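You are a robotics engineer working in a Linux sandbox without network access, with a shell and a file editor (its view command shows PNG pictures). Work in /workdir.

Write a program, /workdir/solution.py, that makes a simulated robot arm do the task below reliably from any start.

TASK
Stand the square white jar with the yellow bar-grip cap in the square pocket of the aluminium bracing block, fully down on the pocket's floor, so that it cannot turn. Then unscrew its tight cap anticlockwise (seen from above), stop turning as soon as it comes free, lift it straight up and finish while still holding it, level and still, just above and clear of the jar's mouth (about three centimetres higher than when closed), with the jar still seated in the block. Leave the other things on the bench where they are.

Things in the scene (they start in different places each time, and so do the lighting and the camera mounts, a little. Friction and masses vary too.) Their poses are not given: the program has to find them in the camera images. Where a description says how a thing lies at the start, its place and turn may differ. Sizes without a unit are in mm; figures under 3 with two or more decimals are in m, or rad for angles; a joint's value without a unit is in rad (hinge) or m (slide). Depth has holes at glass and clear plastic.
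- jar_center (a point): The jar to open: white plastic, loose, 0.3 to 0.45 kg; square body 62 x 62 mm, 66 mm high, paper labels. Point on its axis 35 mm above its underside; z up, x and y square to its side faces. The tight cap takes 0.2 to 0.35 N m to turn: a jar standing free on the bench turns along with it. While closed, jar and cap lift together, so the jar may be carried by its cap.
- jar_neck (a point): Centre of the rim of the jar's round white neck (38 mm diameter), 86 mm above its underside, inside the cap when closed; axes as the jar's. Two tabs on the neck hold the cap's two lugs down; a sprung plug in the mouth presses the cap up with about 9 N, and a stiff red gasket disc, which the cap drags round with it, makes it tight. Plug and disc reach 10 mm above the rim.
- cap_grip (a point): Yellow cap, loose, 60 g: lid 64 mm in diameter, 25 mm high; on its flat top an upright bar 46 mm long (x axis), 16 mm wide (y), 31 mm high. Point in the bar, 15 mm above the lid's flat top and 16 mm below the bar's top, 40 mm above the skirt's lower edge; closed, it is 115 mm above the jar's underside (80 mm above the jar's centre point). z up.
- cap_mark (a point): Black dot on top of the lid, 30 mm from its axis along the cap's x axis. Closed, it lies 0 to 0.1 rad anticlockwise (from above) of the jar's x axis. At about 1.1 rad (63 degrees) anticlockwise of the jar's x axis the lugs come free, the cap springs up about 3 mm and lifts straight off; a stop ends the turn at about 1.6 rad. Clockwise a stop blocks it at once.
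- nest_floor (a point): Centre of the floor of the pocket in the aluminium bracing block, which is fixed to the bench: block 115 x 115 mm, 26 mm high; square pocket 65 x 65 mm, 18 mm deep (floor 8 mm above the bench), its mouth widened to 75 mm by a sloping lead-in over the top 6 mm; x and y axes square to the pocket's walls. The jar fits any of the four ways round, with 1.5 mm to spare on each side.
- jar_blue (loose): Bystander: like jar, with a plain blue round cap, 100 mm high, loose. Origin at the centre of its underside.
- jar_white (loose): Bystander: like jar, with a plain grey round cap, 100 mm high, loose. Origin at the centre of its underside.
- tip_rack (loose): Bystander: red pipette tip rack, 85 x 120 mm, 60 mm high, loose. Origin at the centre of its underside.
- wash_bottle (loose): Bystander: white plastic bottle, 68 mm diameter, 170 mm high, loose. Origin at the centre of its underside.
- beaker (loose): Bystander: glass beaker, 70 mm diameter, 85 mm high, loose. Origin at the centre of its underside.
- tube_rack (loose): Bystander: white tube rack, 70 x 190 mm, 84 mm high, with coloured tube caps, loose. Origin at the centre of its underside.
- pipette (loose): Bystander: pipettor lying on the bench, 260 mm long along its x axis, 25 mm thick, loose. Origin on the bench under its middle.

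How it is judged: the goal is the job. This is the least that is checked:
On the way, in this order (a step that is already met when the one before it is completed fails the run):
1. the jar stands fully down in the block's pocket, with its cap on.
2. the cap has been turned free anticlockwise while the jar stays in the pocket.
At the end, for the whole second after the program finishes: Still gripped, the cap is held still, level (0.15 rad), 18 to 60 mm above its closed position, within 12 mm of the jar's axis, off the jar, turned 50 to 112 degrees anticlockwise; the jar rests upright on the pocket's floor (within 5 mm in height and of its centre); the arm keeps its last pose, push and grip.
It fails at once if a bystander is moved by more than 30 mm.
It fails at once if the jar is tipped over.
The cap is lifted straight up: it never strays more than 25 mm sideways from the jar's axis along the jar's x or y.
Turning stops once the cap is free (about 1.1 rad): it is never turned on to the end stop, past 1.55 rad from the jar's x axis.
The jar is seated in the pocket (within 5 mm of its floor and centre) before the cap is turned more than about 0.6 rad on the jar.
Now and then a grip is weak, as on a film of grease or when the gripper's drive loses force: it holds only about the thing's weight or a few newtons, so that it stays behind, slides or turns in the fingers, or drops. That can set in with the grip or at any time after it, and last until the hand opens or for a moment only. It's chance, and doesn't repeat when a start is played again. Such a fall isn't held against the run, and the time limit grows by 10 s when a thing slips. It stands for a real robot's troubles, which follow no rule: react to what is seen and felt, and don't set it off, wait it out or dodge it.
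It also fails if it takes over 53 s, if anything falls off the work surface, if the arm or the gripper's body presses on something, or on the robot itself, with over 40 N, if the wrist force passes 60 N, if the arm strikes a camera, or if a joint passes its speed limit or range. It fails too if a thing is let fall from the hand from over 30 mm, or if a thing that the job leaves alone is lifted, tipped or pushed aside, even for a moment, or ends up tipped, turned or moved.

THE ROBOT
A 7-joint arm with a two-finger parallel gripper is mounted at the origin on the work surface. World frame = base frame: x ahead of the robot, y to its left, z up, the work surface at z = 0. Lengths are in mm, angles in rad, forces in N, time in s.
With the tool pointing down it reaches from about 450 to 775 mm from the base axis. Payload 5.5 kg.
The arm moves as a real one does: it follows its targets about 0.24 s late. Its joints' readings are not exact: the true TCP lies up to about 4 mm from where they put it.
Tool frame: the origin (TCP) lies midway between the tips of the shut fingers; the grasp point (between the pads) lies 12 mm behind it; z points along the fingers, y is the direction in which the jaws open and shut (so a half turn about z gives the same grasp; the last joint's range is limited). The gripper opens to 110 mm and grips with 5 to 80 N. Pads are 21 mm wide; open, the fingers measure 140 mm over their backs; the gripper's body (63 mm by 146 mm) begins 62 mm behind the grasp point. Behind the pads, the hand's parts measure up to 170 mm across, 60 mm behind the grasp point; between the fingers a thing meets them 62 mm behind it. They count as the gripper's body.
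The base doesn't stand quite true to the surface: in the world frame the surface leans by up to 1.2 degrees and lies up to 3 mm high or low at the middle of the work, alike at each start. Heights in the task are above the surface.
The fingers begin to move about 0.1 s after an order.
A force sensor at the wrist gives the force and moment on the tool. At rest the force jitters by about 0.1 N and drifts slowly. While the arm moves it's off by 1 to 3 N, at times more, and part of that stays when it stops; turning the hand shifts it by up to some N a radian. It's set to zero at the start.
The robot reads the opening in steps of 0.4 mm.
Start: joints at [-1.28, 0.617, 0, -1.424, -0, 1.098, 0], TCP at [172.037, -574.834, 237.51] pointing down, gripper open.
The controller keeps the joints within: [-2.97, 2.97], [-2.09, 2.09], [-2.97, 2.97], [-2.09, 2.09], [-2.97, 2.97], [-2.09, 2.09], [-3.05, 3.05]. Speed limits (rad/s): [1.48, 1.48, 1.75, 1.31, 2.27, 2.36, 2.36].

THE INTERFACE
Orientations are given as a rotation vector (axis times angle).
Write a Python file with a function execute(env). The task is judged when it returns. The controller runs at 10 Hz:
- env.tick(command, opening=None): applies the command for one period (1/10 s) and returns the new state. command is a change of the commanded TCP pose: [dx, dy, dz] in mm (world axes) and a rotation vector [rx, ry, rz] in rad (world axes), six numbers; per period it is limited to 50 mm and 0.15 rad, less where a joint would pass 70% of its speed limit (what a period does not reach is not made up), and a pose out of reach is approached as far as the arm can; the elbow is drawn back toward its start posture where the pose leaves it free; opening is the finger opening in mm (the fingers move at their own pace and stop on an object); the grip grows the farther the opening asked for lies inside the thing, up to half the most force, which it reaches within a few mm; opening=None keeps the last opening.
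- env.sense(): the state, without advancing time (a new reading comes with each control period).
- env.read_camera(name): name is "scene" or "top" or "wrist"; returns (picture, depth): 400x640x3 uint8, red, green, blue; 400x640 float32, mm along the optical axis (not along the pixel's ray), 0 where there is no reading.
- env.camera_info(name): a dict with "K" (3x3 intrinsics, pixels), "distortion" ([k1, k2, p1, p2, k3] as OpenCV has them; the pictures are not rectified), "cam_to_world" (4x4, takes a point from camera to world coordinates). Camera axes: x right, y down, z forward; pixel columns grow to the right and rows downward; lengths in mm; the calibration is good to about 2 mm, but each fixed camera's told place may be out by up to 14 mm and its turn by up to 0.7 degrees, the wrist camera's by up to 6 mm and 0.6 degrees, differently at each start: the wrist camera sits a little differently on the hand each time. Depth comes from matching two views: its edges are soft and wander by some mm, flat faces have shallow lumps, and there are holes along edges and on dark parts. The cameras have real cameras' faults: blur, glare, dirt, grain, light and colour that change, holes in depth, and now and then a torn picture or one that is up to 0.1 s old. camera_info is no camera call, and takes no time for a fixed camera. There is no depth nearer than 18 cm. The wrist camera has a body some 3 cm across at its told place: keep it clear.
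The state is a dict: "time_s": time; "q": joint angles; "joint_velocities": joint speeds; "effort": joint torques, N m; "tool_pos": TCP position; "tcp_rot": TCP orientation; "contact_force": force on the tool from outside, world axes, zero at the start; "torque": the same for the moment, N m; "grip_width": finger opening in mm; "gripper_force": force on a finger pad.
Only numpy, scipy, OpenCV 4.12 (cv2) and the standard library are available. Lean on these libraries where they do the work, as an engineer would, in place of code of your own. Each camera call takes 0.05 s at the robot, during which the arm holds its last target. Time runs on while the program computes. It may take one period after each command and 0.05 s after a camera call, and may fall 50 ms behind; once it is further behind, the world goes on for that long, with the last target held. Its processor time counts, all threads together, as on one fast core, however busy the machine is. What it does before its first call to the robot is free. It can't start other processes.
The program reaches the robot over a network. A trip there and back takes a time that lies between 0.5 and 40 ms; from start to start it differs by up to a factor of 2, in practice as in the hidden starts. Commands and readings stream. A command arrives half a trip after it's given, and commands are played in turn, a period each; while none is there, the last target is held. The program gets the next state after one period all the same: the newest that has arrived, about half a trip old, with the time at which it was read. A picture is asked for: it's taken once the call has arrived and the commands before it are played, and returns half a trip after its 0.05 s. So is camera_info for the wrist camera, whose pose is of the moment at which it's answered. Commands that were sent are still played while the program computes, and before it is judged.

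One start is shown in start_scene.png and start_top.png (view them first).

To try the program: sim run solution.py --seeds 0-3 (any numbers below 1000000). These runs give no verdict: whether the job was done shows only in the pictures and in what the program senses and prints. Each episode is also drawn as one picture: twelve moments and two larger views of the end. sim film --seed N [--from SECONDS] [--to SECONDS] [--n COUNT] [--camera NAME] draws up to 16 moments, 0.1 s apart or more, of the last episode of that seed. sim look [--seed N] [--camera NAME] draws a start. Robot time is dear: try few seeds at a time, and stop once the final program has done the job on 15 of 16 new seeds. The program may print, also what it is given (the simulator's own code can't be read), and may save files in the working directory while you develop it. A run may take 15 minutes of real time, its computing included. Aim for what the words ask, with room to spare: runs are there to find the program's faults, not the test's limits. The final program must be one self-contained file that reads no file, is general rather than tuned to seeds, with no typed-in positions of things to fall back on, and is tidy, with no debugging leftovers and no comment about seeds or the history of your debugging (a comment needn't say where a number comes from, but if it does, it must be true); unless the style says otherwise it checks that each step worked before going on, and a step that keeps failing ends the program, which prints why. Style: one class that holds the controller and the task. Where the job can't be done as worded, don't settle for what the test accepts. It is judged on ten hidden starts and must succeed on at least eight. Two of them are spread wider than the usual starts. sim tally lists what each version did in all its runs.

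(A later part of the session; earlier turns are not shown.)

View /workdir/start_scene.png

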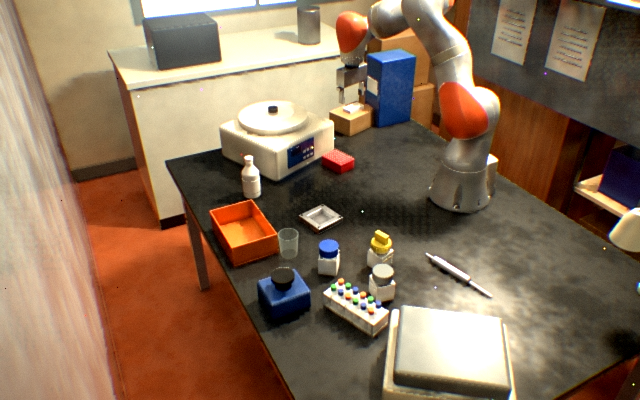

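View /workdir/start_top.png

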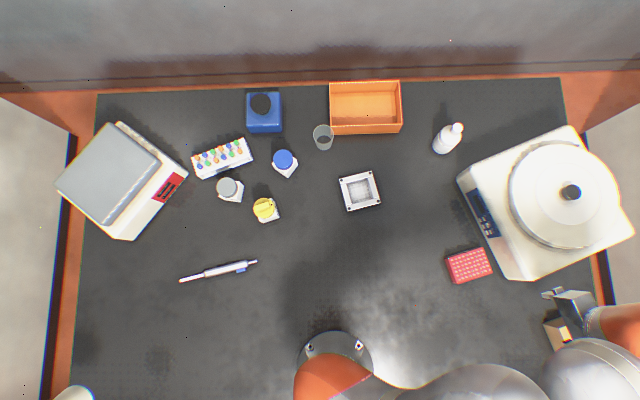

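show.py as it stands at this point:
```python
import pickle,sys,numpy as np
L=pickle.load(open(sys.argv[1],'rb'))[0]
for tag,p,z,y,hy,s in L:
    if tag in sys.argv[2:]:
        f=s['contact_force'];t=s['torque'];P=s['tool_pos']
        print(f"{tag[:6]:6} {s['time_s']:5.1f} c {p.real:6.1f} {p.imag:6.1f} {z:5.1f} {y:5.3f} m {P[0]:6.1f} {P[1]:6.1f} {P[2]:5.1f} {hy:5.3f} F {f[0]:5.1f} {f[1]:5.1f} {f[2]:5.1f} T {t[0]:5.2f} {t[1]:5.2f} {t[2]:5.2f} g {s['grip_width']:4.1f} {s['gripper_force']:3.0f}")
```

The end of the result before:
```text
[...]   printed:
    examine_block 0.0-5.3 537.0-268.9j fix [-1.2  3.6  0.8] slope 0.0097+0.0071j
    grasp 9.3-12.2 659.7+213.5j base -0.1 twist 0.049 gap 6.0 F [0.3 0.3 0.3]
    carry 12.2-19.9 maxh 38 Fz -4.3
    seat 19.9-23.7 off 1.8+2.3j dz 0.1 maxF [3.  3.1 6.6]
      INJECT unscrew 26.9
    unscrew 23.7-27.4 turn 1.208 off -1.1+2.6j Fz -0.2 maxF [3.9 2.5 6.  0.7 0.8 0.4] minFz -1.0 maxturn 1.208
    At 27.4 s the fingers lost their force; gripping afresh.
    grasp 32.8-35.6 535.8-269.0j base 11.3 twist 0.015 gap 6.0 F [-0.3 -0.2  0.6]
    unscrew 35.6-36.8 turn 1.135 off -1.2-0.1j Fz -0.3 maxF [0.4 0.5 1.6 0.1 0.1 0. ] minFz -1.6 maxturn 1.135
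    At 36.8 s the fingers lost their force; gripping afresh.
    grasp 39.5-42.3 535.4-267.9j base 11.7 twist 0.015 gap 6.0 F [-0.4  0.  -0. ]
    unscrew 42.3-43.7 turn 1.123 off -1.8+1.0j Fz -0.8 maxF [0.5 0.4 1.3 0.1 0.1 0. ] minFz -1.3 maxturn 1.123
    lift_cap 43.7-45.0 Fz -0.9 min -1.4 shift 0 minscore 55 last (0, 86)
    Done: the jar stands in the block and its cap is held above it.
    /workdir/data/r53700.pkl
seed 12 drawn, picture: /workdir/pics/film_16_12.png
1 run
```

```bash
cd /workdir; python3 show.py data/r43162.pkl let_go | cut -c8-; sim film --seed 11 --from 16.6 --to 31 --n 16 --camera wrist; python3 show.py data/r53700.pkl seat | sed -n 6,36p;  python3 show.py data/r53700.pkl unscrew let_go | sed -n 30,100p
```

View /workdir/pics/film_15_11.png

```text
 16.7 c  431.6 -213.3 139.3 3.140 m  431.5 -213.2 141.2 3.140 F  -0.1   0.1  -3.7 T -0.02 -0.02 -0.00 g 16.2  39
 16.8 c  431.6 -213.3 137.3 3.140 m  431.5 -213.2 140.8 3.140 F  -0.3  -0.0  -3.8 T -0.02 -0.02 -0.01 g 16.2  39
 16.9 c  431.6 -213.3 135.3 3.139 m  431.6 -213.3 139.7 3.140 F   0.6  -2.2   5.0 T -0.52 -0.06 -0.01 g 16.2  39
 17.0 c  431.6 -213.4 139.0 3.139 m  431.8 -213.7 138.4 3.139 F  -0.5  -4.7   8.9 T -0.92  0.15 -0.00 g 16.2  39
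 17.1 c  431.6 -213.7 139.2 3.139 m  431.8 -213.7 137.8 3.139 F  -0.8  -4.5   9.2 T -0.94  0.14 -0.00 g 16.2  39
 17.2 c  431.6 -214.0 139.3 3.139 m  431.8 -213.8 138.4 3.139 F  -0.9  -4.4   8.5 T -0.85  0.18  0.01 g 16.2  39
 17.3 c  431.5 -214.2 139.4 3.139 m  431.8 -214.0 138.9 3.139 F  -0.8  -4.0   7.8 T -0.79  0.16  0.00 g 16.2  39
 17.4 c  431.5 -214.5 139.5 3.139 m  431.8 -214.2 139.3 3.139 F  -0.5  -3.2   6.2 T -0.60  0.12  0.01 g 16.2  39
 17.5 c  431.4 -214.7 139.5 3.139 m  431.7 -214.3 139.4 3.139 F   0.0  -1.8   2.5 T -0.30  0.01  0.01 g 16.5  39
 17.6 c  431.4 -214.8 139.3 3.140 m  431.5 -214.5 139.4 3.139 F   0.3  -0.9   0.4 T -0.08 -0.05 -0.00 g 16.5  39
 17.7 c  431.4 -214.8 138.8 3.140 m  431.5 -214.6 139.4 3.139 F   0.4  -0.6  -0.4 T  0.01 -0.08 -0.01 g 16.5  39
 17.8 c  431.5 -214.9 138.3 3.139 m  431.5 -214.8 139.3 3.139 F   0.8  -1.1   1.6 T -0.10 -0.11 -0.01 g 16.5  39
 17.9 c  431.5 -214.9 137.9 3.139 m  431.6 -215.0 139.0 3.139 F   0.4  -2.3   4.9 T -0.38 -0.05  0.01 g 16.5  39
 18.0 c  431.5 -215.1 138.3 3.139 m  431.7 -215.2 138.7 3.139 F   0.1  -3.8   7.3 T -0.66 -0.01  0.00 g 16.2  39
 18.1 c  431.5 -215.3 138.4 3.139 m  431.7 -215.3 138.5 3.139 F  -0.3  -3.9   7.7 T -0.69  0.03 -0.01 g 16.2  39
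 18.2 c  431.5 -215.5 138.5 3.139 m  431.7 -215.4 138.6 3.139 F   0.1  -3.8   6.9 T -0.70  0.01  0.02 g 16.2  39
 18.3 c  431.5 -215.8 138.6 3.139 m  431.7 -215.5 138.6 3.139 F  -0.0  -3.1   5.8 T -0.54  0.02  0.02 g 16.2  39
 18.4 c  431.5 -216.0 138.6 3.140 m  431.7 -215.7 138.6 3.139 F   0.3  -2.4   4.5 T -0.37  0.00  0.03 g 16.5  39
 18.5 c  431.5 -216.1 138.5 3.140 m  431.7 -215.8 138.6 3.139 F   0.1  -1.6   3.1 T -0.21 -0.04  0.03 g 16.5  39
 18.6 c  431.5 -216.2 138.3 3.141 m  431.6 -216.0 138.6 3.140 F   0.3  -1.1   2.2 T -0.09 -0.06  0.03 g 16.5  39
 18.7 c  431.6 -216.3 138.1 3.141 m  431.6 -216.1 138.6 3.140 F   0.5  -1.0   2.0 T -0.06 -0.08  0.03 g 16.5  39
 18.8 c  431.6 -216.3 137.8 3.142 m  431.7 -216.2 138.5 3.141 F   0.5  -1.5   3.1 T -0.15 -0.09  0.02 g 16.5  39
 18.9 c  431.6 -216.4 137.8 3.142 m  431.7 -216.4 138.3 3.141 F   0.6  -2.1   4.6 T -0.33 -0.05  0.01 g 16.5  39
 19.0 c  431.7 -216.5 137.7 3.143 m  431.8 -216.5 138.1 3.141 F   0.1  -2.7   5.7 T -0.48 -0.02  0.01 g 16.5  39
 19.1 c  431.7 -216.7 137.7 3.143 m  431.8 -216.6 138.1 3.142 F  -0.3  -3.1   6.2 T -0.53  0.02  0.01 g 16.5  39
 19.2 c  431.6 -216.9 137.8 3.143 m  431.8 -216.8 138.0 3.142 F   0.1  -2.8   6.0 T -0.53  0.03  0.01 g 16.5  39
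 19.3 c  431.7 -217.0 137.8 3.143 m  431.8 -216.9 138.0 3.142 F   0.1  -2.8   5.5 T -0.45  0.03  0.01 g 16.5  39
 19.4 c  431.7 -217.2 137.8 3.143 m  431.8 -217.0 138.0 3.143 F  -0.1  -2.1   4.6 T -0.35  0.03  0.01 g 16.5  39
 19.5 c  431.7 -217.3 137.8 3.143 m  431.8 -217.1 137.9 3.143 F  -0.1  -1.8   3.8 T -0.24  0.02  0.00 g 16.5  39
 19.6 c  431.7 -217.4 137.7 3.143 m  431.8 -217.3 137.9 3.143 F   0.2  -1.5   3.4 T -0.15 -0.00 -0.00 g 16.5  39
 19.7 c  431.7 -217.5 137.5 3.143 m  431.8 -217.4 137.9 3.143 F   0.0  -1.4   3.1 T -0.13 -0.01  0.00 g 16.5  39
 19.8 c  431.7 -217.6 137.3 3.143 m  431.8 -217.5 137.8 3.143 F   0.4  -1.4   3.4 T -0.16 -0.03  0.00 g 16.5  39
 19.9 c  431.7 -217.7 137.1 3.144 m  431.8 -217.6 137.7 3.143 F   0.3  -2.0   4.0 T -0.25 -0.01  0.00 g 16.5  39
 20.0 c  431.7 -217.8 137.1 3.144 m  431.8 -217.8 137.6 3.143 F   0.1  -2.3   4.9 T -0.36  0.01  0.01 g 16.5  39
 20.1 c  431.7 -218.0 137.0 3.144 m  431.8 -217.9 137.4 3.143 F   0.0  -2.7   5.3 T -0.46  0.04  0.01 g 16.5  39
 20.2 c  431.7 -218.1 137.1 3.144 m  431.9 -218.0 137.3 3.143 F  -0.1  -3.0   5.9 T -0.49  0.07  0.01 g 16.5  39
 20.3 c  431.7 -218.3 137.1 3.144 m  431.8 -218.2 137.3 3.144 F  -0.1  -2.8   5.5 T -0.47  0.07  0.01 g 16.5  39
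 20.4 c  431.7 -218.5 137.1 3.144 m  431.8 -218.3 137.3 3.144 F  -0.0  -2.7   5.1 T -0.39  0.06  0.01 g 16.5  39
 20.5 c  431.7 -218.6 137.1 3.145 m  431.8 -218.4 137.2 3.144 F  -0.1  -2.1   4.4 T -0.29  0.06  0.01 g 16.5  39
 20.6 c  431.7 -218.8 137.0 3.145 m  431.8 -218.5 137.2 3.144 F  -0.1  -1.7   3.7 T -0.19  0.05  0.00 g 16.5  39
 20.7 c  431.7 -218.9 136.9 3.145 m  431.8 -218.7 137.2 3.144 F  -0.1  -1.3   3.1 T -0.11  0.03 -0.00 g 16.5  39
 20.8 c  431.7 -218.9 136.7 3.145 m  431.8 -218.8 137.1 3.145 F  -0.0  -1.3   3.2 T -0.10  0.02 -0.01 g 16.5  39
 20.9 c  431.7 -219.0 136.5 3.145 m  431.8 -218.9 137.0 3.145 F   0.1  -1.6   3.3 T -0.16  0.00 -0.00 g 16.5  39
 21.0 c  431.7 -219.1 136.4 3.145 m  431.8 -219.1 136.9 3.145 F  -0.1  -1.9   4.2 T -0.25  0.02  0.00 g 16.5  39
 21.1 c  431.7 -219.2 136.3 3.145 m  431.8 -219.2 136.8 3.145 F  -0.2  -2.3   5.0 T -0.36  0.04 -0.00 g 16.5  39
 21.2 c  431.7 -219.4 136.3 3.145 m  431.8 -219.3 136.7 3.145 F  -0.1  -2.6   5.7 T -0.45  0.06  0.00 g 16.5  39
 21.3 c  431.7 -219.5 136.3 3.145 m  431.8 -219.5 136.6 3.144 F   0.0  -2.7   5.7 T -0.48  0.07  0.02 g 16.5  39
 21.4 c  431.7 -219.7 136.3 3.145 m  431.8 -219.6 136.5 3.144 F  -0.0  -2.7   5.5 T -0.44  0.05  0.01 g 16.5  39
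 21.5 c  431.7 -219.9 136.3 3.145 m  431.8 -219.7 136.5 3.145 F  -0.2  -2.4   4.9 T -0.36  0.04  0.02 g 16.5  39
 21.6 c  431.7 -220.0 136.3 3.145 m  431.8 -219.8 136.5 3.145 F  -0.1  -1.8   4.4 T -0.26  0.04  0.01 g 16.5  39
 21.7 c  431.6 -220.1 136.3 3.146 m  431.8 -219.9 136.5 3.145 F  -0.2  -1.4   3.6 T -0.16  0.03 -0.00 g 16.5  39
 21.8 c  431.6 -220.2 136.1 3.146 m  431.8 -220.0 136.4 3.145 F  -0.3  -1.2   3.3 T -0.10  0.01  0.00 g 16.5  39
 21.9 c  431.6 -220.3 136.0 3.146 m  431.8 -220.2 136.4 3.145 F  -0.0  -0.9   3.1 T -0.09 -0.01 -0.00 g 16.5  39
 22.0 c  431.6 -220.3 135.8 3.146 m  431.7 -220.3 136.3 3.145 F  -0.0  -1.3   3.8 T -0.16 -0.02 -0.00 g 16.5  39
 22.1 c  431.6 -220.4 135.7 3.146 m  431.7 -220.4 136.2 3.145 F  -0.2  -1.9   4.4 T -0.25 -0.01 -0.00 g 16.5  39
 22.2 c  431.6 -220.5 135.6 3.146 m  431.8 -220.5 136.0 3.145 F   0.0  -2.3   5.1 T -0.35  0.01 -0.00 g 16.5  39
 22.3 c  431.6 -220.6 135.6 3.146 m  431.8 -220.6 135.9 3.145 F  -0.1  -2.5   5.4 T -0.43  0.02 -0.00 g 16.5  39
 22.4 c  431.6 -220.8 135.6 3.146 m  431.8 -220.7 135.9 3.145 F   0.0  -2.6   5.5 T -0.43  0.02  0.00 g 16.5  39
 22.5 c  431.6 -221.0 135.6 3.146 m  431.8 -220.8 135.8 3.145 F   0.0  -2.4   5.3 T -0.40  0.02  0.00 g 16.5  39
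 22.6 c  431.6 -221.1 135.6 3.146 m  431.7 -221.0 135.8 3.145 F  -0.1  -2.1   4.8 T -0.31  0.01  0.01 g 16.5  39
 22.7 c  431.6 -221.2 135.6 3.146 m  431.7 -221.1 135.8 3.145 F  -0.1  -1.9   4.1 T -0.22  0.01  0.01 g 16.5  39
 22.8 c  431.6 -221.3 135.5 3.146 m  431.7 -221.2 135.8 3.146 F   0.2  -1.4   3.7 T -0.13  0.00  0.00 g 16.5  39
 22.9 c  431.6 -221.4 135.4 3.146 m  431.7 -221.3 135.7 3.146 F   0.1  -1.2   3.5 T -0.08 -0.00  0.01 g 16.5  39
 23.0 c  431.6 -221.5 135.2 3.146 m  431.7 -221.4 135.7 3.146 F   0.1  -1.2   3.4 T -0.10 -0.01  0.01 g 16.5  39
 23.1 c  431.6 -221.6 135.1 3.146 m  431.7 -221.5 135.6 3.146 F   0.2  -1.4   3.6 T -0.16 -0.03  0.00 g 16.5  39
 23.2 c  431.6 -221.6 135.0 3.146 m  431.7 -221.6 135.4 3.146 F   0.0  -1.9   4.3 T -0.25  0.00  0.01 g 16.5  39
 23.3 c  431.6 -221.8 134.9 3.147 m  431.8 -221.7 135.3 3.146 F   0.0  -2.2   5.0 T -0.33  0.02  0.01 g 16.5  39
 23.4 c  431.6 -221.9 134.9 3.147 m  431.8 -221.8 135.2 3.146 F  -0.2  -2.5   5.1 T -0.40  0.03  0.02 g 16.5  39
 23.5 c  431.6 -222.0 134.9 3.147 m  431.8 -222.0 135.1 3.146 F  -0.2  -2.5   5.1 T -0.41  0.05  0.01 g 16.5  39
 23.6 c  431.6 -222.2 134.9 3.147 m  431.8 -222.1 135.1 3.147 F  -0.1  -2.2   5.0 T -0.37  0.04  0.01 g 16.5  39
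 23.7 c  431.6 -222.3 134.9 3.148 m  431.8 -222.2 135.1 3.147 F  -0.1  -2.0   4.7 T -0.30  0.03  0.01 g 16.5  39
 23.8 c  431.6 -222.4 134.9 3.148 m  431.7 -222.3 135.0 3.147 F  -0.1  -1.6   4.1 T -0.21  0.02  0.01 g 16.5  39
 23.9 c  431.6 -222.5 134.8 3.148 m  431.7 -222.4 135.0 3.147 F  -0.1  -1.4   3.8 T -0.15  0.02  0.01 g 16.5  39
 24.0 c  431.6 -222.6 134.6 3.148 m  431.7 -222.5 135.0 3.148 F   0.0  -1.2   3.3 T -0.11  0.00  0.01 g 16.5  39
 24.1 c  431.6 -222.7 134.5 3.149 m  431.7 -222.6 134.9 3.148 F   0.0  -1.3   3.6 T -0.12 -0.01  0.01 g 16.5  39
 24.2 c  431.6 -222.8 134.3 3.149 m  431.7 -222.7 134.8 3.148 F   0.2  -1.6   3.7 T -0.18 -0.01  0.01 g 16.5  39
 24.3 c  431.6 -222.9 134.2 3.149 m  431.7 -222.8 134.7 3.148 F   0.1  -1.9   4.4 T -0.26 -0.00  0.01 g 16.5  39
 24.4 c  431.6 -223.0 134.1 3.149 m  431.7 -223.0 134.6 3.148 F  -0.1  -2.2   4.7 T -0.35  0.01  0.01 g 16.5  39
 24.5 c  431.6 -223.1 134.1 3.149 m  431.7 -223.1 134.5 3.149 F  -0.2  -2.5   5.3 T -0.40  0.02  0.01 g 16.5  39
 24.6 c  431.6 -223.3 134.1 3.150 m  431.7 -223.2 134.4 3.149 F  -0.1  -2.6   5.2 T -0.40  0.02  0.01 g 16.5  39
 24.7 c  431.6 -223.4 134.1 3.150 m  431.7 -223.3 134.3 3.149 F  -0.3  -2.5   5.0 T -0.36  0.02  0.01 g 16.5  39
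 24.8 c  431.6 -223.6 134.1 3.150 m  431.7 -223.4 134.3 3.149 F  -0.1  -2.1   4.5 T -0.29  0.02  0.01 g 16.5  39
 24.9 c  431.6 -223.7 134.1 3.150 m  431.7 -223.5 134.3 3.150 F   0.0  -1.9   3.8 T -0.22 -0.01  0.00 g 16.5  39
 25.0 c  431.6 -223.8 134.0 3.150 m  431.7 -223.7 134.3 3.150 F  -0.0  -1.6   3.3 T -0.15 -0.02  0.00 g 16.5  39
 25.1 c  431.6 -223.9 133.8 3.150 m  431.7 -223.8 134.2 3.150 F   0.2  -1.5   3.0 T -0.11 -0.02 -0.00 g 16.5  39
 25.2 c  431.6 -224.0 133.6 3.150 m  431.7 -223.9 134.1 3.150 F   0.2  -1.5   3.5 T -0.14 -0.03  0.01 g 16.5  39
 25.3 c  431.6 -224.1 133.5 3.150 m  431.7 -224.0 134.0 3.150 F   0.0  -2.0   4.1 T -0.20 -0.02  0.01 g 16.5  39
 25.4 c  431.6 -224.2 133.4 3.151 m  431.7 -224.2 133.8 3.150 F   0.0  -2.3   4.4 T -0.30 -0.01  0.01 g 16.5  39
 25.5 c  431.6 -224.4 133.3 3.151 m  431.7 -224.3 133.7 3.150 F  -0.2  -2.8   4.8 T -0.36  0.00  0.01 g 16.5  39
 25.6 c  431.6 -224.5 133.3 3.151 m  431.7 -224.4 133.6 3.150 F  -0.2  -2.8   5.2 T -0.39  0.02  0.01 g 16.5  39
 25.7 c  431.6 -224.7 133.3 3.151 m  431.7 -224.5 133.5 3.151 F   0.0  -2.5   5.0 T -0.37  0.02  0.01 g 16.5  39
 25.8 c  431.6 -224.8 133.3 3.152 m  431.7 -224.7 133.5 3.151 F   0.1  -2.3   4.7 T -0.31  0.01  0.01 g 16.5  39
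 25.9 c  431.6 -225.0 133.3 3.152 m  431.7 -224.8 133.5 3.151 F   0.0  -2.1   4.2 T -0.26 -0.00  0.00 g 16.5  39
 26.0 c  431.6 -225.1 133.2 3.152 m  431.7 -224.9 133.4 3.151 F   0.1  -1.8   3.5 T -0.17 -0.01 -0.01 g 16.5  39
 26.1 c  431.6 -225.2 133.0 3.152 m  431.7 -225.0 133.4 3.152 F   0.0  -1.4   3.4 T -0.11 -0.01 -0.00 g 16.5  39
 26.2 c  431.6 -225.3 132.9 3.152 m  431.7 -225.2 133.3 3.152 F   0.2  -1.5   3.4 T -0.11 -0.02 -0.00 g 16.5  39
 26.3 c  431.6 -225.4 132.7 3.152 m  431.7 -225.3 133.2 3.152 F   0.0  -1.8   3.8 T -0.15 -0.02  0.01 g 16.5  39
 26.4 c  431.6 -225.5 132.6 3.152 m  431.7 -225.4 133.1 3.152 F   0.0  -2.1   4.1 T -0.22 -0.01 -0.00 g 16.5  39
 26.5 c  431.6 -225.6 132.5 3.152 m  431.7 -225.5 133.0 3.152 F   0.0  -2.4   4.6 T -0.29  0.00  0.01 g 16.5  39
 26.6 c  431.6 -225.8 132.5 3.152 m  431.7 -225.7 132.8 3.152 F  -0.1  -2.5   4.9 T -0.34  0.02  0.01 g 16.5  39
 26.7 c  431.6 -225.9 132.5 3.152 m  431.7 -225.8 132.8 3.152 F  -0.1  -2.5   4.7 T -0.35  0.02  0.01 g 16.5  39
 26.8 c  431.6 -226.1 132.4 3.152 m  431.7 -225.9 132.7 3.152 F  -0.0  -2.5   4.5 T -0.31  0.02  0.01 g 16.5  39
 26.9 c  431.6 -226.2 132.4 3.153 m  431.7 -226.0 132.7 3.152 F   0.0  -2.1   4.3 T -0.26  0.01  0.00 g 16.5  39
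 27.0 c  431.6 -226.3 132.3 3.153 m  431.7 -226.2 132.6 3.152 F   0.1  -1.9   4.0 T -0.20 -0.00  0.01 g 16.5  39
 27.1 c  431.6 -226.5 132.2 3.153 m  431.7 -226.3 132.5 3.152 F   0.0  -1.7   3.7 T -0.16 -0.00  0.01 g 16.5  39
 27.2 c  431.6 -226.6 132.1 3.153 m  431.7 -226.4 132.5 3.152 F  -0.0  -1.7   3.6 T -0.15 -0.00  0.00 g 16.5  39
 27.3 c  431.6 -226.7 132.0 3.153 m  431.7 -226.5 132.4 3.153 F   0.1  -1.9   3.7 T -0.16 -0.01  0.00 g 16.5  39
 27.4 c  431.6 -226.8 131.8 3.153 m  431.7 -226.7 132.3 3.153 F   0.1  -1.9   3.9 T -0.20 -0.00  0.00 g 16.5  39
 27.5 c  431.6 -226.9 131.7 3.153 m  431.7 -226.8 132.2 3.153 F   0.0  -2.2   4.2 T -0.24  0.01  0.01 g 16.5  39
 27.6 c  431.6 -227.0 131.6 3.153 m  431.7 -226.9 132.1 3.153 F  -0.0  -2.4   4.3 T -0.29  0.02  0.00 g 16.5  39
 27.7 c  431.6 -227.2 131.6 3.153 m  431.7 -227.1 132.0 3.153 F  -0.1  -2.4   4.7 T -0.30  0.02  0.02 g 16.5  39
 27.8 c  431.6 -227.3 131.5 3.154 m  431.7 -227.2 131.9 3.153 F  -0.2  -2.5   4.7 T -0.30  0.03  0.00 g 16.5  39
 27.9 c  431.6 -227.5 131.5 3.154 m  431.7 -227.3 131.8 3.153 F  -0.0  -2.3   4.8 T -0.27  0.02  0.00 g 16.5  39
 28.0 c  431.6 -227.6 131.5 3.154 m  431.7 -227.4 131.7 3.153 F   0.1  -2.1   4.6 T -0.21  0.02  0.01 g 16.5  39
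 28.1 c  431.6 -227.7 131.5 3.154 m  431.7 -227.6 131.7 3.154 F  -0.0  -1.9   4.5 T -0.16  0.01 -0.00 g 16.5  39
 28.2 c  431.6 -227.8 131.4 3.154 m  431.7 -227.7 131.7 3.154 F  -0.1  -1.6   4.2 T -0.10 -0.00  0.00 g 16.5  39
 28.3 c  431.6 -227.9 131.3 3.154 m  431.7 -227.8 131.6 3.154 F  -0.0  -1.5   4.0 T -0.06 -0.01  0.00 g 16.5  39
 28.4 c  431.6 -228.0 131.2 3.154 m  431.7 -227.9 131.6 3.154 F  -0.1  -1.5   4.0 T -0.04 -0.01 -0.00 g 16.5  39
 28.5 c  431.6 -228.1 131.1 3.154 m  431.7 -228.0 131.5 3.154 F  -0.1  -1.3   4.2 T -0.04 -0.01 -0.00 g 16.5  39
 28.6 c  431.6 -228.2 131.0 3.154 m  431.7 -228.1 131.4 3.154 F  -0.2  -1.6   4.8 T -0.05  0.01 -0.00 g 16.5  39
 28.7 c  431.6 -228.2 131.4 3.154 m  431.7 -228.2 131.3 3.154 F  -0.0  -1.7   5.1 T -0.07  0.01  0.00 g 16.5  39
 28.8 c  431.6 -228.2 131.4 3.154 m  431.7 -228.3 131.3 3.154 F  -0.1  -1.4   4.4 T -0.00  0.02  0.00 g 16.5  39
 28.9 c  431.6 -228.2 131.4 3.154 m  431.8 -228.5 131.5 3.154 F  -0.1  -3.6   4.8 T -0.65 -0.00 -0.01 g 19.2   2
 29.0 c  431.6 -228.2 131.4 3.154 m  431.7 -228.4 131.5 3.154 F  -0.3  -2.3   2.1 T -0.45 -0.01 -0.01 g 19.9   1
 29.1 c  431.6 -228.2 129.4 3.154 m  431.7 -228.4 131.5 3.154 F  -0.1  -2.4   2.0 T -0.44 -0.02 -0.01 g 19.9   1
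 29.2 c  431.6 -228.2 127.4 3.154 m  431.7 -228.4 131.1 3.154 F  -0.1  -2.5   2.8 T -0.47 -0.02 -0.01 g 19.9   1
 29.3 c  431.6 -228.2 125.4 3.154 m  431.7 -228.4 129.9 3.154 F   0.1  -2.5   2.4 T -0.47 -0.02 -0.02 g 19.9   1
 29.4 c  431.6 -228.2 123.4 3.154 m  431.7 -228.5 128.4 3.154 F  -0.2  -4.0   5.4 T -0.71 -0.01 -0.01 g 19.9   3
 29.5 c  431.7 -228.5 128.4 3.154 m  431.8 -228.6 126.6 3.154 F  -0.1  -4.3   6.1 T -0.76 -0.03 -0.02 g 19.9   3
 29.6 c  431.7 -228.5 128.4 3.154 m  431.7 -228.6 126.1 3.154 F   0.0  -3.7   4.2 T -0.59 -0.02 -0.02 g 19.9   3
 29.7 c  431.7 -228.5 128.4 3.154 m  431.7 -228.5 127.0 3.154 F   0.0  -1.0  -0.9 T -0.13 -0.01 -0.01 g 33.5   0
 29.8 c  431.7 -228.5 128.4 3.154 m  431.7 -228.5 127.7 3.154 F  -0.0  -0.8  -0.8 T -0.13  0.00 -0.01 g 39.1   0
 29.9 c  431.7 -228.5 128.4 3.154 m  431.7 -228.5 128.1 3.154 F  -0.1  -0.9  -1.0 T -0.13  0.00 -0.00 g 39.9   0
 30.0 c  431.7 -228.5 138.4 3.154 m  431.7 -228.6 128.3 3.154 F  -0.1  -0.9  -1.4 T -0.13  0.00 -0.01 g 39.9   0
 30.1 c  431.7 -228.5 148.4 3.154 m  431.7 -228.5 130.3 3.154 F  -0.3  -0.6  -2.0 T -0.14  0.00 -0.00 g 39.9   0
 30.2 c  431.7 -228.5 158.4 3.154 m  431.7 -228.6 136.2 3.154 F  -0.5  -0.7  -2.2 T -0.14 -0.00 -0.01 g 39.9   0
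picture: /workdir/pics/part_1_11.png
seat    20.5 c  540.6 -264.5 141.1 3.476 m  540.5 -264.4 144.5 3.476 F   0.2   0.1  -4.2 T -0.00 -0.00 -0.00 g 15.8  40
seat    20.6 c  540.6 -264.5 140.0 3.476 m  540.5 -264.4 143.0 3.476 F  -0.0  -0.4  -4.5 T -0.01 -0.01 -0.01 g 15.8  40
seat    20.7 c  540.6 -264.5 138.9 3.475 m  540.5 -264.4 141.7 3.476 F  -0.0  -0.4  -4.1 T -0.01 -0.01 -0.00 g 15.8  40
seat    20.8 c  540.6 -264.6 137.8 3.475 m  540.5 -264.5 140.5 3.476 F  -0.2  -0.3  -4.2 T -0.00 -0.01 -0.00 g 15.8  40
seat    20.9 c  540.6 -264.6 136.7 3.475 m  540.5 -264.5 139.4 3.475 F  -0.5   0.3  -4.3 T -0.01 -0.01 -0.01 g 15.8  40
seat    21.0 c  540.6 -264.6 135.6 3.475 m  540.5 -264.5 138.2 3.475 F  -0.1   0.0  -4.1 T -0.01 -0.01 -0.01 g 15.8  40
seat    21.1 c  540.6 -264.6 134.5 3.475 m  540.4 -264.5 137.1 3.475 F  -1.8  -0.3  -2.4 T -0.12  0.32 -0.04 g 15.8  40
seat    21.2 c  540.5 -264.6 133.4 3.474 m  540.3 -264.6 136.1 3.475 F  -2.7  -1.2  -0.7 T -0.30  0.58 -0.07 g 15.8  40
seat    21.3 c  540.3 -264.6 132.3 3.473 m  540.3 -264.6 135.0 3.475 F  -2.8  -1.6   0.6 T -0.39  0.61 -0.06 g 15.8  40
seat    21.4 c  540.1 -264.7 131.8 3.471 m  540.3 -264.8 134.0 3.474 F  -3.0  -2.8   3.7 T -0.74  0.77 -0.03 g 15.8  40
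seat    21.5 c  539.9 -264.9 133.3 3.471 m  540.1 -264.9 133.1 3.473 F  -3.0  -2.4  -2.9 T -0.67  0.86 -0.06 g 15.8  40
seat    21.6 c  539.8 -265.0 132.6 3.470 m  539.8 -264.9 132.5 3.472 F  -2.6  -2.7  -3.9 T -0.71  0.68 -0.11 g 15.8  40
seat    21.7 c  539.6 -265.2 131.9 3.467 m  539.7 -265.0 132.6 3.471 F  -2.4  -2.3  -4.5 T -0.64  0.67 -0.07 g 15.8  40
seat    21.8 c  539.5 -265.3 131.2 3.466 m  539.6 -265.1 132.4 3.470 F  -2.3  -2.3  -3.2 T -0.59  0.61 -0.05 g 15.8  40
seat    21.9 c  539.3 -265.5 130.5 3.465 m  539.4 -265.2 132.0 3.468 F  -1.9  -1.8  -3.3 T -0.52  0.57 -0.02 g 15.8  40
seat    22.0 c  539.2 -265.6 129.8 3.465 m  539.3 -265.4 131.4 3.467 F  -1.7  -1.7  -3.7 T -0.46  0.45  0.02 g 15.8  40
seat    22.1 c  539.1 -265.7 129.1 3.465 m  539.2 -265.5 130.7 3.466 F  -1.4  -1.5  -3.8 T -0.44  0.37  0.04 g 15.8  40
seat    22.2 c  539.0 -265.8 128.4 3.466 m  539.1 -265.6 130.1 3.465 F  -1.0  -1.4  -3.7 T -0.41  0.27  0.03 g 15.8  40
seat    22.3 c  539.0 -265.9 127.7 3.467 m  539.0 -265.7 129.4 3.465 F  -1.1  -1.6  -3.9 T -0.37  0.18  0.03 g 15.8  40
seat    22.4 c  538.9 -266.0 127.0 3.467 m  538.9 -265.8 128.7 3.466 F  -0.6  -1.3  -3.8 T -0.32  0.10  0.02 g 15.8  40
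seat    22.5 c  538.9 -266.0 126.3 3.468 m  538.9 -265.8 128.0 3.466 F  -0.2  -1.2  -4.3 T -0.28  0.05 -0.00 g 15.8  40
seat    22.6 c  538.8 -266.1 125.6 3.468 m  538.8 -265.9 127.3 3.467 F  -0.3  -1.1  -4.2 T -0.28  0.00 -0.01 g 15.8  40
seat    22.7 c  538.8 -266.2 124.9 3.467 m  538.8 -266.0 126.6 3.467 F   0.1  -1.1  -4.5 T -0.22 -0.04 -0.03 g 15.8  40
seat    22.8 c  538.8 -266.2 124.2 3.467 m  538.8 -266.1 125.9 3.467 F   0.1  -1.0  -4.2 T -0.21 -0.06 -0.02 g 15.8  40
seat    22.9 c  538.8 -266.3 123.5 3.466 m  538.7 -266.1 125.2 3.467 F   0.1  -0.9  -3.9 T -0.18 -0.06 -0.03 g 15.8  40
seat    23.0 c  538.8 -266.3 122.9 3.466 m  538.7 -266.2 124.5 3.467 F   0.0  -0.8  -4.0 T -0.18 -0.05 -0.02 g 15.8  40
seat    23.1 c  538.8 -266.4 122.3 3.465 m  538.8 -266.3 123.8 3.467 F  -0.4  -0.6  -4.0 T -0.14 -0.05 -0.01 g 15.8  40
seat    23.2 c  538.8 -266.4 121.9 3.465 m  538.7 -266.3 123.1 3.466 F  -0.2  -0.2  -4.1 T -0.11 -0.04  0.00 g 15.8  40
seat    23.3 c  538.8 -266.5 121.5 3.465 m  538.7 -266.4 122.6 3.466 F  -0.2  -0.7  -3.8 T -0.13 -0.04  0.00 g 15.8  40
seat    23.4 c  538.8 -266.5 121.1 3.465 m  538.7 -266.4 122.1 3.465 F  -0.3  -0.4  -4.1 T -0.11 -0.04 -0.00 g 15.8  40
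seat    23.5 c  538.8 -266.5 120.7 3.465 m  538.7 -266.4 121.6 3.465 F  -0.0  -0.6  -4.1 T -0.09 -0.03  0.00 g 15.8  40
unscre  27.3 c  536.0 -266.3 122.6 4.575 m  536.1 -266.4 122.0 4.575 F  -1.4  -0.0   6.0 T -0.06  0.30 -0.32 g 15.8  40
unscre  27.4 c  535.9 -266.3 123.4 4.575 m  536.0 -266.3 122.0 4.575 F   0.1  -0.3  -0.2 T -0.09 -0.03 -0.04 g 17.3   1
let_go  27.5 c  535.9 -266.3 122.7 4.575 m  535.9 -266.3 122.4 4.575 F  -0.1   0.1  -1.7 T -0.02 -0.04 -0.02 g 17.3   1
let_go  27.6 c  535.9 -266.3 122.2 4.574 m  535.9 -266.3 122.7 4.575 F  -0.1   0.1  -1.3 T -0.00 -0.04 -0.01 g 17.7   1
let_go  27.7 c  535.9 -266.3 121.8 4.574 m  536.0 -266.3 122.7 4.575 F   0.7   1.0  -0.1 T  0.21 -0.23 -0.07 g 16.2  38
let_go  27.8 c  535.9 -266.2 121.4 4.572 m  536.0 -266.2 122.4 4.575 F   0.9   1.3   1.9 T  0.29 -0.30 -0.08 g 16.2  39
let_go  27.9 c  535.9 -266.2 122.4 4.572 m  536.1 -266.2 122.2 4.574 F   0.8   1.6   4.2 T  0.34 -0.23 -0.08 g 16.2  39
let_go  28.0 c  535.9 -266.2 122.4 4.572 m  536.1 -266.2 122.1 4.573 F   0.8   1.5   3.7 T  0.31 -0.24 -0.07 g 16.2  39
let_go  28.1 c  535.9 -266.2 122.4 4.572 m  535.9 -266.2 122.2 4.573 F  -0.1  -0.2  -0.3 T -0.01 -0.01  0.00 g 31.2   0
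let_go  28.2 c  535.9 -266.2 122.4 4.572 m  535.9 -266.3 122.3 4.573 F  -0.0  -0.1  -0.1 T -0.00 -0.00 -0.00 g 39.1   0
let_go  28.3 c  535.9 -266.2 122.4 4.572 m  535.9 -266.3 122.4 4.573 F  -0.0  -0.2  -0.1 T -0.01 -0.01 -0.00 g 39.9   0
let_go  28.4 c  535.9 -266.2 129.9 4.572 m  535.9 -266.2 122.4 4.573 F  -0.0  -0.1  -0.3 T -0.01 -0.01 -0.00 g 39.9   0
let_go  28.5 c  535.9 -266.2 137.4 4.572 m  535.8 -266.2 123.9 4.573 F  -0.6  -0.2  -0.9 T -0.01  0.01 -0.00 g 39.9   0
let_go  28.6 c  535.9 -266.2 144.9 4.572 m  535.9 -266.2 128.3 4.572 F  -0.2  -0.2  -1.0 T -0.00  0.00 -0.01 g 39.9   0
let_go  28.7 c  535.9 -266.2 152.4 4.572 m  535.9 -266.3 134.4 4.573 F  -0.2   0.3  -0.6 T -0.00 -0.01  0.00 g 39.9   0
unscre  36.0 c  535.8 -269.0 125.1 1.361 m  535.8 -269.1 124.4 1.361 F  -0.3   0.1   0.7 T -0.03  0.08 -0.01 g 15.8  40
unscre  36.1 c  535.8 -269.0 125.9 1.361 m  535.8 -269.0 124.5 1.361 F  -0.2  -0.1  -1.5 T -0.06  0.02 -0.01 g 15.8  40
unscre  36.2 c  535.8 -269.0 126.7 1.361 m  535.8 -269.0 124.9 1.361 F   0.1   0.0  -1.6 T -0.07  0.01 -0.01 g 15.8  40
unscre  36.3 c  535.8 -269.0 127.5 1.361 m  535.8 -269.0 125.5 1.361 F   0.2   0.4  -1.2 T -0.03  0.00  0.00 g 15.8  40
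unscre  36.4 c  535.8 -269.0 128.3 1.361 m  535.7 -269.0 126.3 1.361 F   0.2   0.2  -1.3 T  0.00 -0.01  0.01 g 15.8  40
unscre  36.5 c  535.8 -269.0 129.1 1.361 m  535.8 -269.0 127.1 1.361 F   0.1   0.5  -0.9 T  0.03 -0.04  0.01 g 15.8  40
unscre  36.6 c  535.8 -269.0 129.9 1.361 m  535.8 -269.0 127.9 1.361 F  -0.0   0.2  -0.9 T  0.02  0.00  0.01 g 15.8  40
unscre  36.7 c  535.8 -269.0 130.7 1.361 m  535.8 -269.0 128.7 1.361 F  -0.4   0.2  -0.5 T  0.00  0.07 -0.00 g 15.8  40
unscre  36.8 c  535.8 -268.9 131.5 1.361 m  535.8 -269.0 129.5 1.361 F   0.3   0.3  -0.3 T  0.00  0.00 -0.00 g 15.8   4
let_go  36.9 c  535.8 -268.9 130.4 1.361 m  535.8 -269.0 130.3 1.361 F  -0.2   0.1  -0.3 T -0.01  0.01 -0.00 g 16.2   4
let_go  37.0 c  535.8 -268.9 129.3 1.361 m  535.8 -268.9 130.7 1.361 F  -0.0   0.2  -0.3 T -0.01  0.01 -0.00 g 16.2   4
let_go  37.1 c  535.8 -268.9 128.2 1.361 m  535.8 -269.0 130.4 1.361 F   0.2   0.3   0.1 T  0.01 -0.02 -0.00 g 16.2   4
let_go  37.2 c  535.8 -268.9 127.2 1.361 m  535.9 -268.9 129.7 1.361 F   1.1   0.2   0.3 T -0.03 -0.16  0.01 g 15.8  40
let_go  37.3 c  535.9 -268.9 126.3 1.361 m  535.8 -268.9 128.8 1.361 F   0.4  -0.3   0.0 T -0.09 -0.07 -0.01 g 15.8  40
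let_go  37.4 c  535.9 -268.9 125.7 1.361 m  535.8 -268.9 127.8 1.361 F   0.2  -0.6   2.0 T -0.14  0.01 -0.01 g 15.8  40
let_go  37.5 c  535.9 -268.9 125.5 1.360 m  535.9 -269.0 127.0 1.361 F  -1.0  -0.4   5.3 T -0.04  0.24 -0.02 g 15.8  40
let_go  37.6 c  535.9 -269.0 126.3 1.360 m  535.9 -269.0 126.4 1.361 F  -1.6   0.0   5.8 T -0.01  0.32 -0.02 g 15.8  40
let_go  37.7 c  535.9 -269.0 126.4 1.360 m  535.9 -269.0 126.2 1.360 F  -1.4   0.0   6.0 T  0.03  0.31 -0.02 g 15.8  40
let_go  37.8 c  535.9 -269.0 126.4 1.360 m  535.9 -269.0 126.3 1.360 F  -1.6   0.2   5.4 T  0.06  0.32 -0.01 g 15.8  40
let_go  37.9 c  535.9 -269.0 126.4 1.360 m  535.9 -269.0 126.3 1.360 F  -0.1   0.0   0.1 T -0.00 -0.01 -0.00 g 31.2   0
let_go  38.0 c  535.9 -269.0 126.4 1.360 m  535.8 -269.0 126.3 1.360 F  -0.2  -0.0   0.1 T -0.00  0.00 -0.01 g 38.7   0
let_go  38.1 c  535.9 -269.0 126.4 1.360 m  535.8 -269.0 126.4 1.360 F  -0.2   0.1  -0.0 T -0.01  0.00  0.00 g 39.9   0
let_go  38.2 c  535.9 -269.0 133.9 1.360 m  535.8 -269.0 126.4 1.360 F   0.0   0.0  -0.3 T -0.01 -0.00  0.00 g 39.9   0
let_go  38.3 c  535.9 -269.0 141.4 1.360 m  535.8 -268.9 127.9 1.360 F  -0.1  -0.0  -1.0 T -0.00 -0.01  0.00 g 39.9   0
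let_go  38.4 c  535.9 -269.0 148.9 1.360 m  535.8 -268.9 132.2 1.360 F  -0.1   0.8  -0.6 T -0.02 -0.01 -0.01 g 39.9   0
let_go  38.5 c  535.9 -269.0 156.4 1.360 m  535.9 -269.0 138.3 1.360 F  -0.4   0.3   0.1 T -0.01 -0.00 -0.00 g 39.9   0
unscre  42.6 c  535.3 -267.9 125.8 1.349 m  535.3 -267.9 125.0 1.349 F  -0.4  -0.1   0.1 T -0.04  0.02  0.00 g 15.8  40
unscre  42.7 c  535.3 -267.9 126.6 1.349 m  535.3 -267.9 125.2 1.349 F  -0.2  -0.3  -1.2 T -0.07  0.03  0.00 g 15.8  40
unscre  42.8 c  535.3 -267.9 127.4 1.349 m  535.3 -267.9 125.6 1.349 F  -0.4  -0.2  -1.2 T -0.05 -0.01 -0.00 g 15.8  40
unscre  42.9 c  535.3 -267.9 128.2 1.349 m  535.3 -267.9 126.3 1.349 F   0.4  -0.1  -1.1 T -0.00 -0.08  0.01 g 15.8  40
unscre  43.0 c  535.3 -267.9 129.0 1.349 m  535.3 -267.9 127.0 1.349 F   0.2   0.3  -1.3 T  0.05 -0.04  0.01 g 15.8  40
unscre  43.1 c  535.3 -267.9 129.8 1.349 m  535.3 -267.9 127.8 1.349 F  -0.1   0.3  -1.1 T  0.09 -0.01  0.01 g 15.8  40
unscre  43.2 c  535.3 -267.9 130.6 1.349 m  535.3 -267.9 128.6 1.349 F  -0.3   0.3  -0.9 T  0.07  0.02  0.01 g 15.8  40
unscre  43.3 c  535.3 -267.9 131.4 1.349 m  535.3 -267.9 129.3 1.349 F  -0.5  -0.1  -1.0 T  0.06  0.04  0.01 g 15.8  40
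unscre  43.4 c  535.3 -267.9 132.2 1.349 m  535.3 -267.8 130.2 1.349 F  -0.3   0.0  -1.0 T  0.05  0.03  0.00 g 15.8  40
unscre  43.5 c  535.2 -267.9 133.0 1.349 m  535.2 -267.8 131.0 1.349 F  -0.2   0.1  -0.8 T  0.01  0.01  0.00 g 15.8  40
unscre  43.6 c  535.2 -267.9 133.8 1.349 m  535.2 -267.9 131.8 1.349 F   0.3  -0.4  -1.1 T -0.01 -0.00 -0.00 g 15.8  40
unscre  43.7 c  535.2 -267.9 134.6 1.349 m  535.2 -267.8 132.6 1.349 F  -0.1   0.2  -0.8 T -0.01 -0.00 -0.00 g 15.8  40
```

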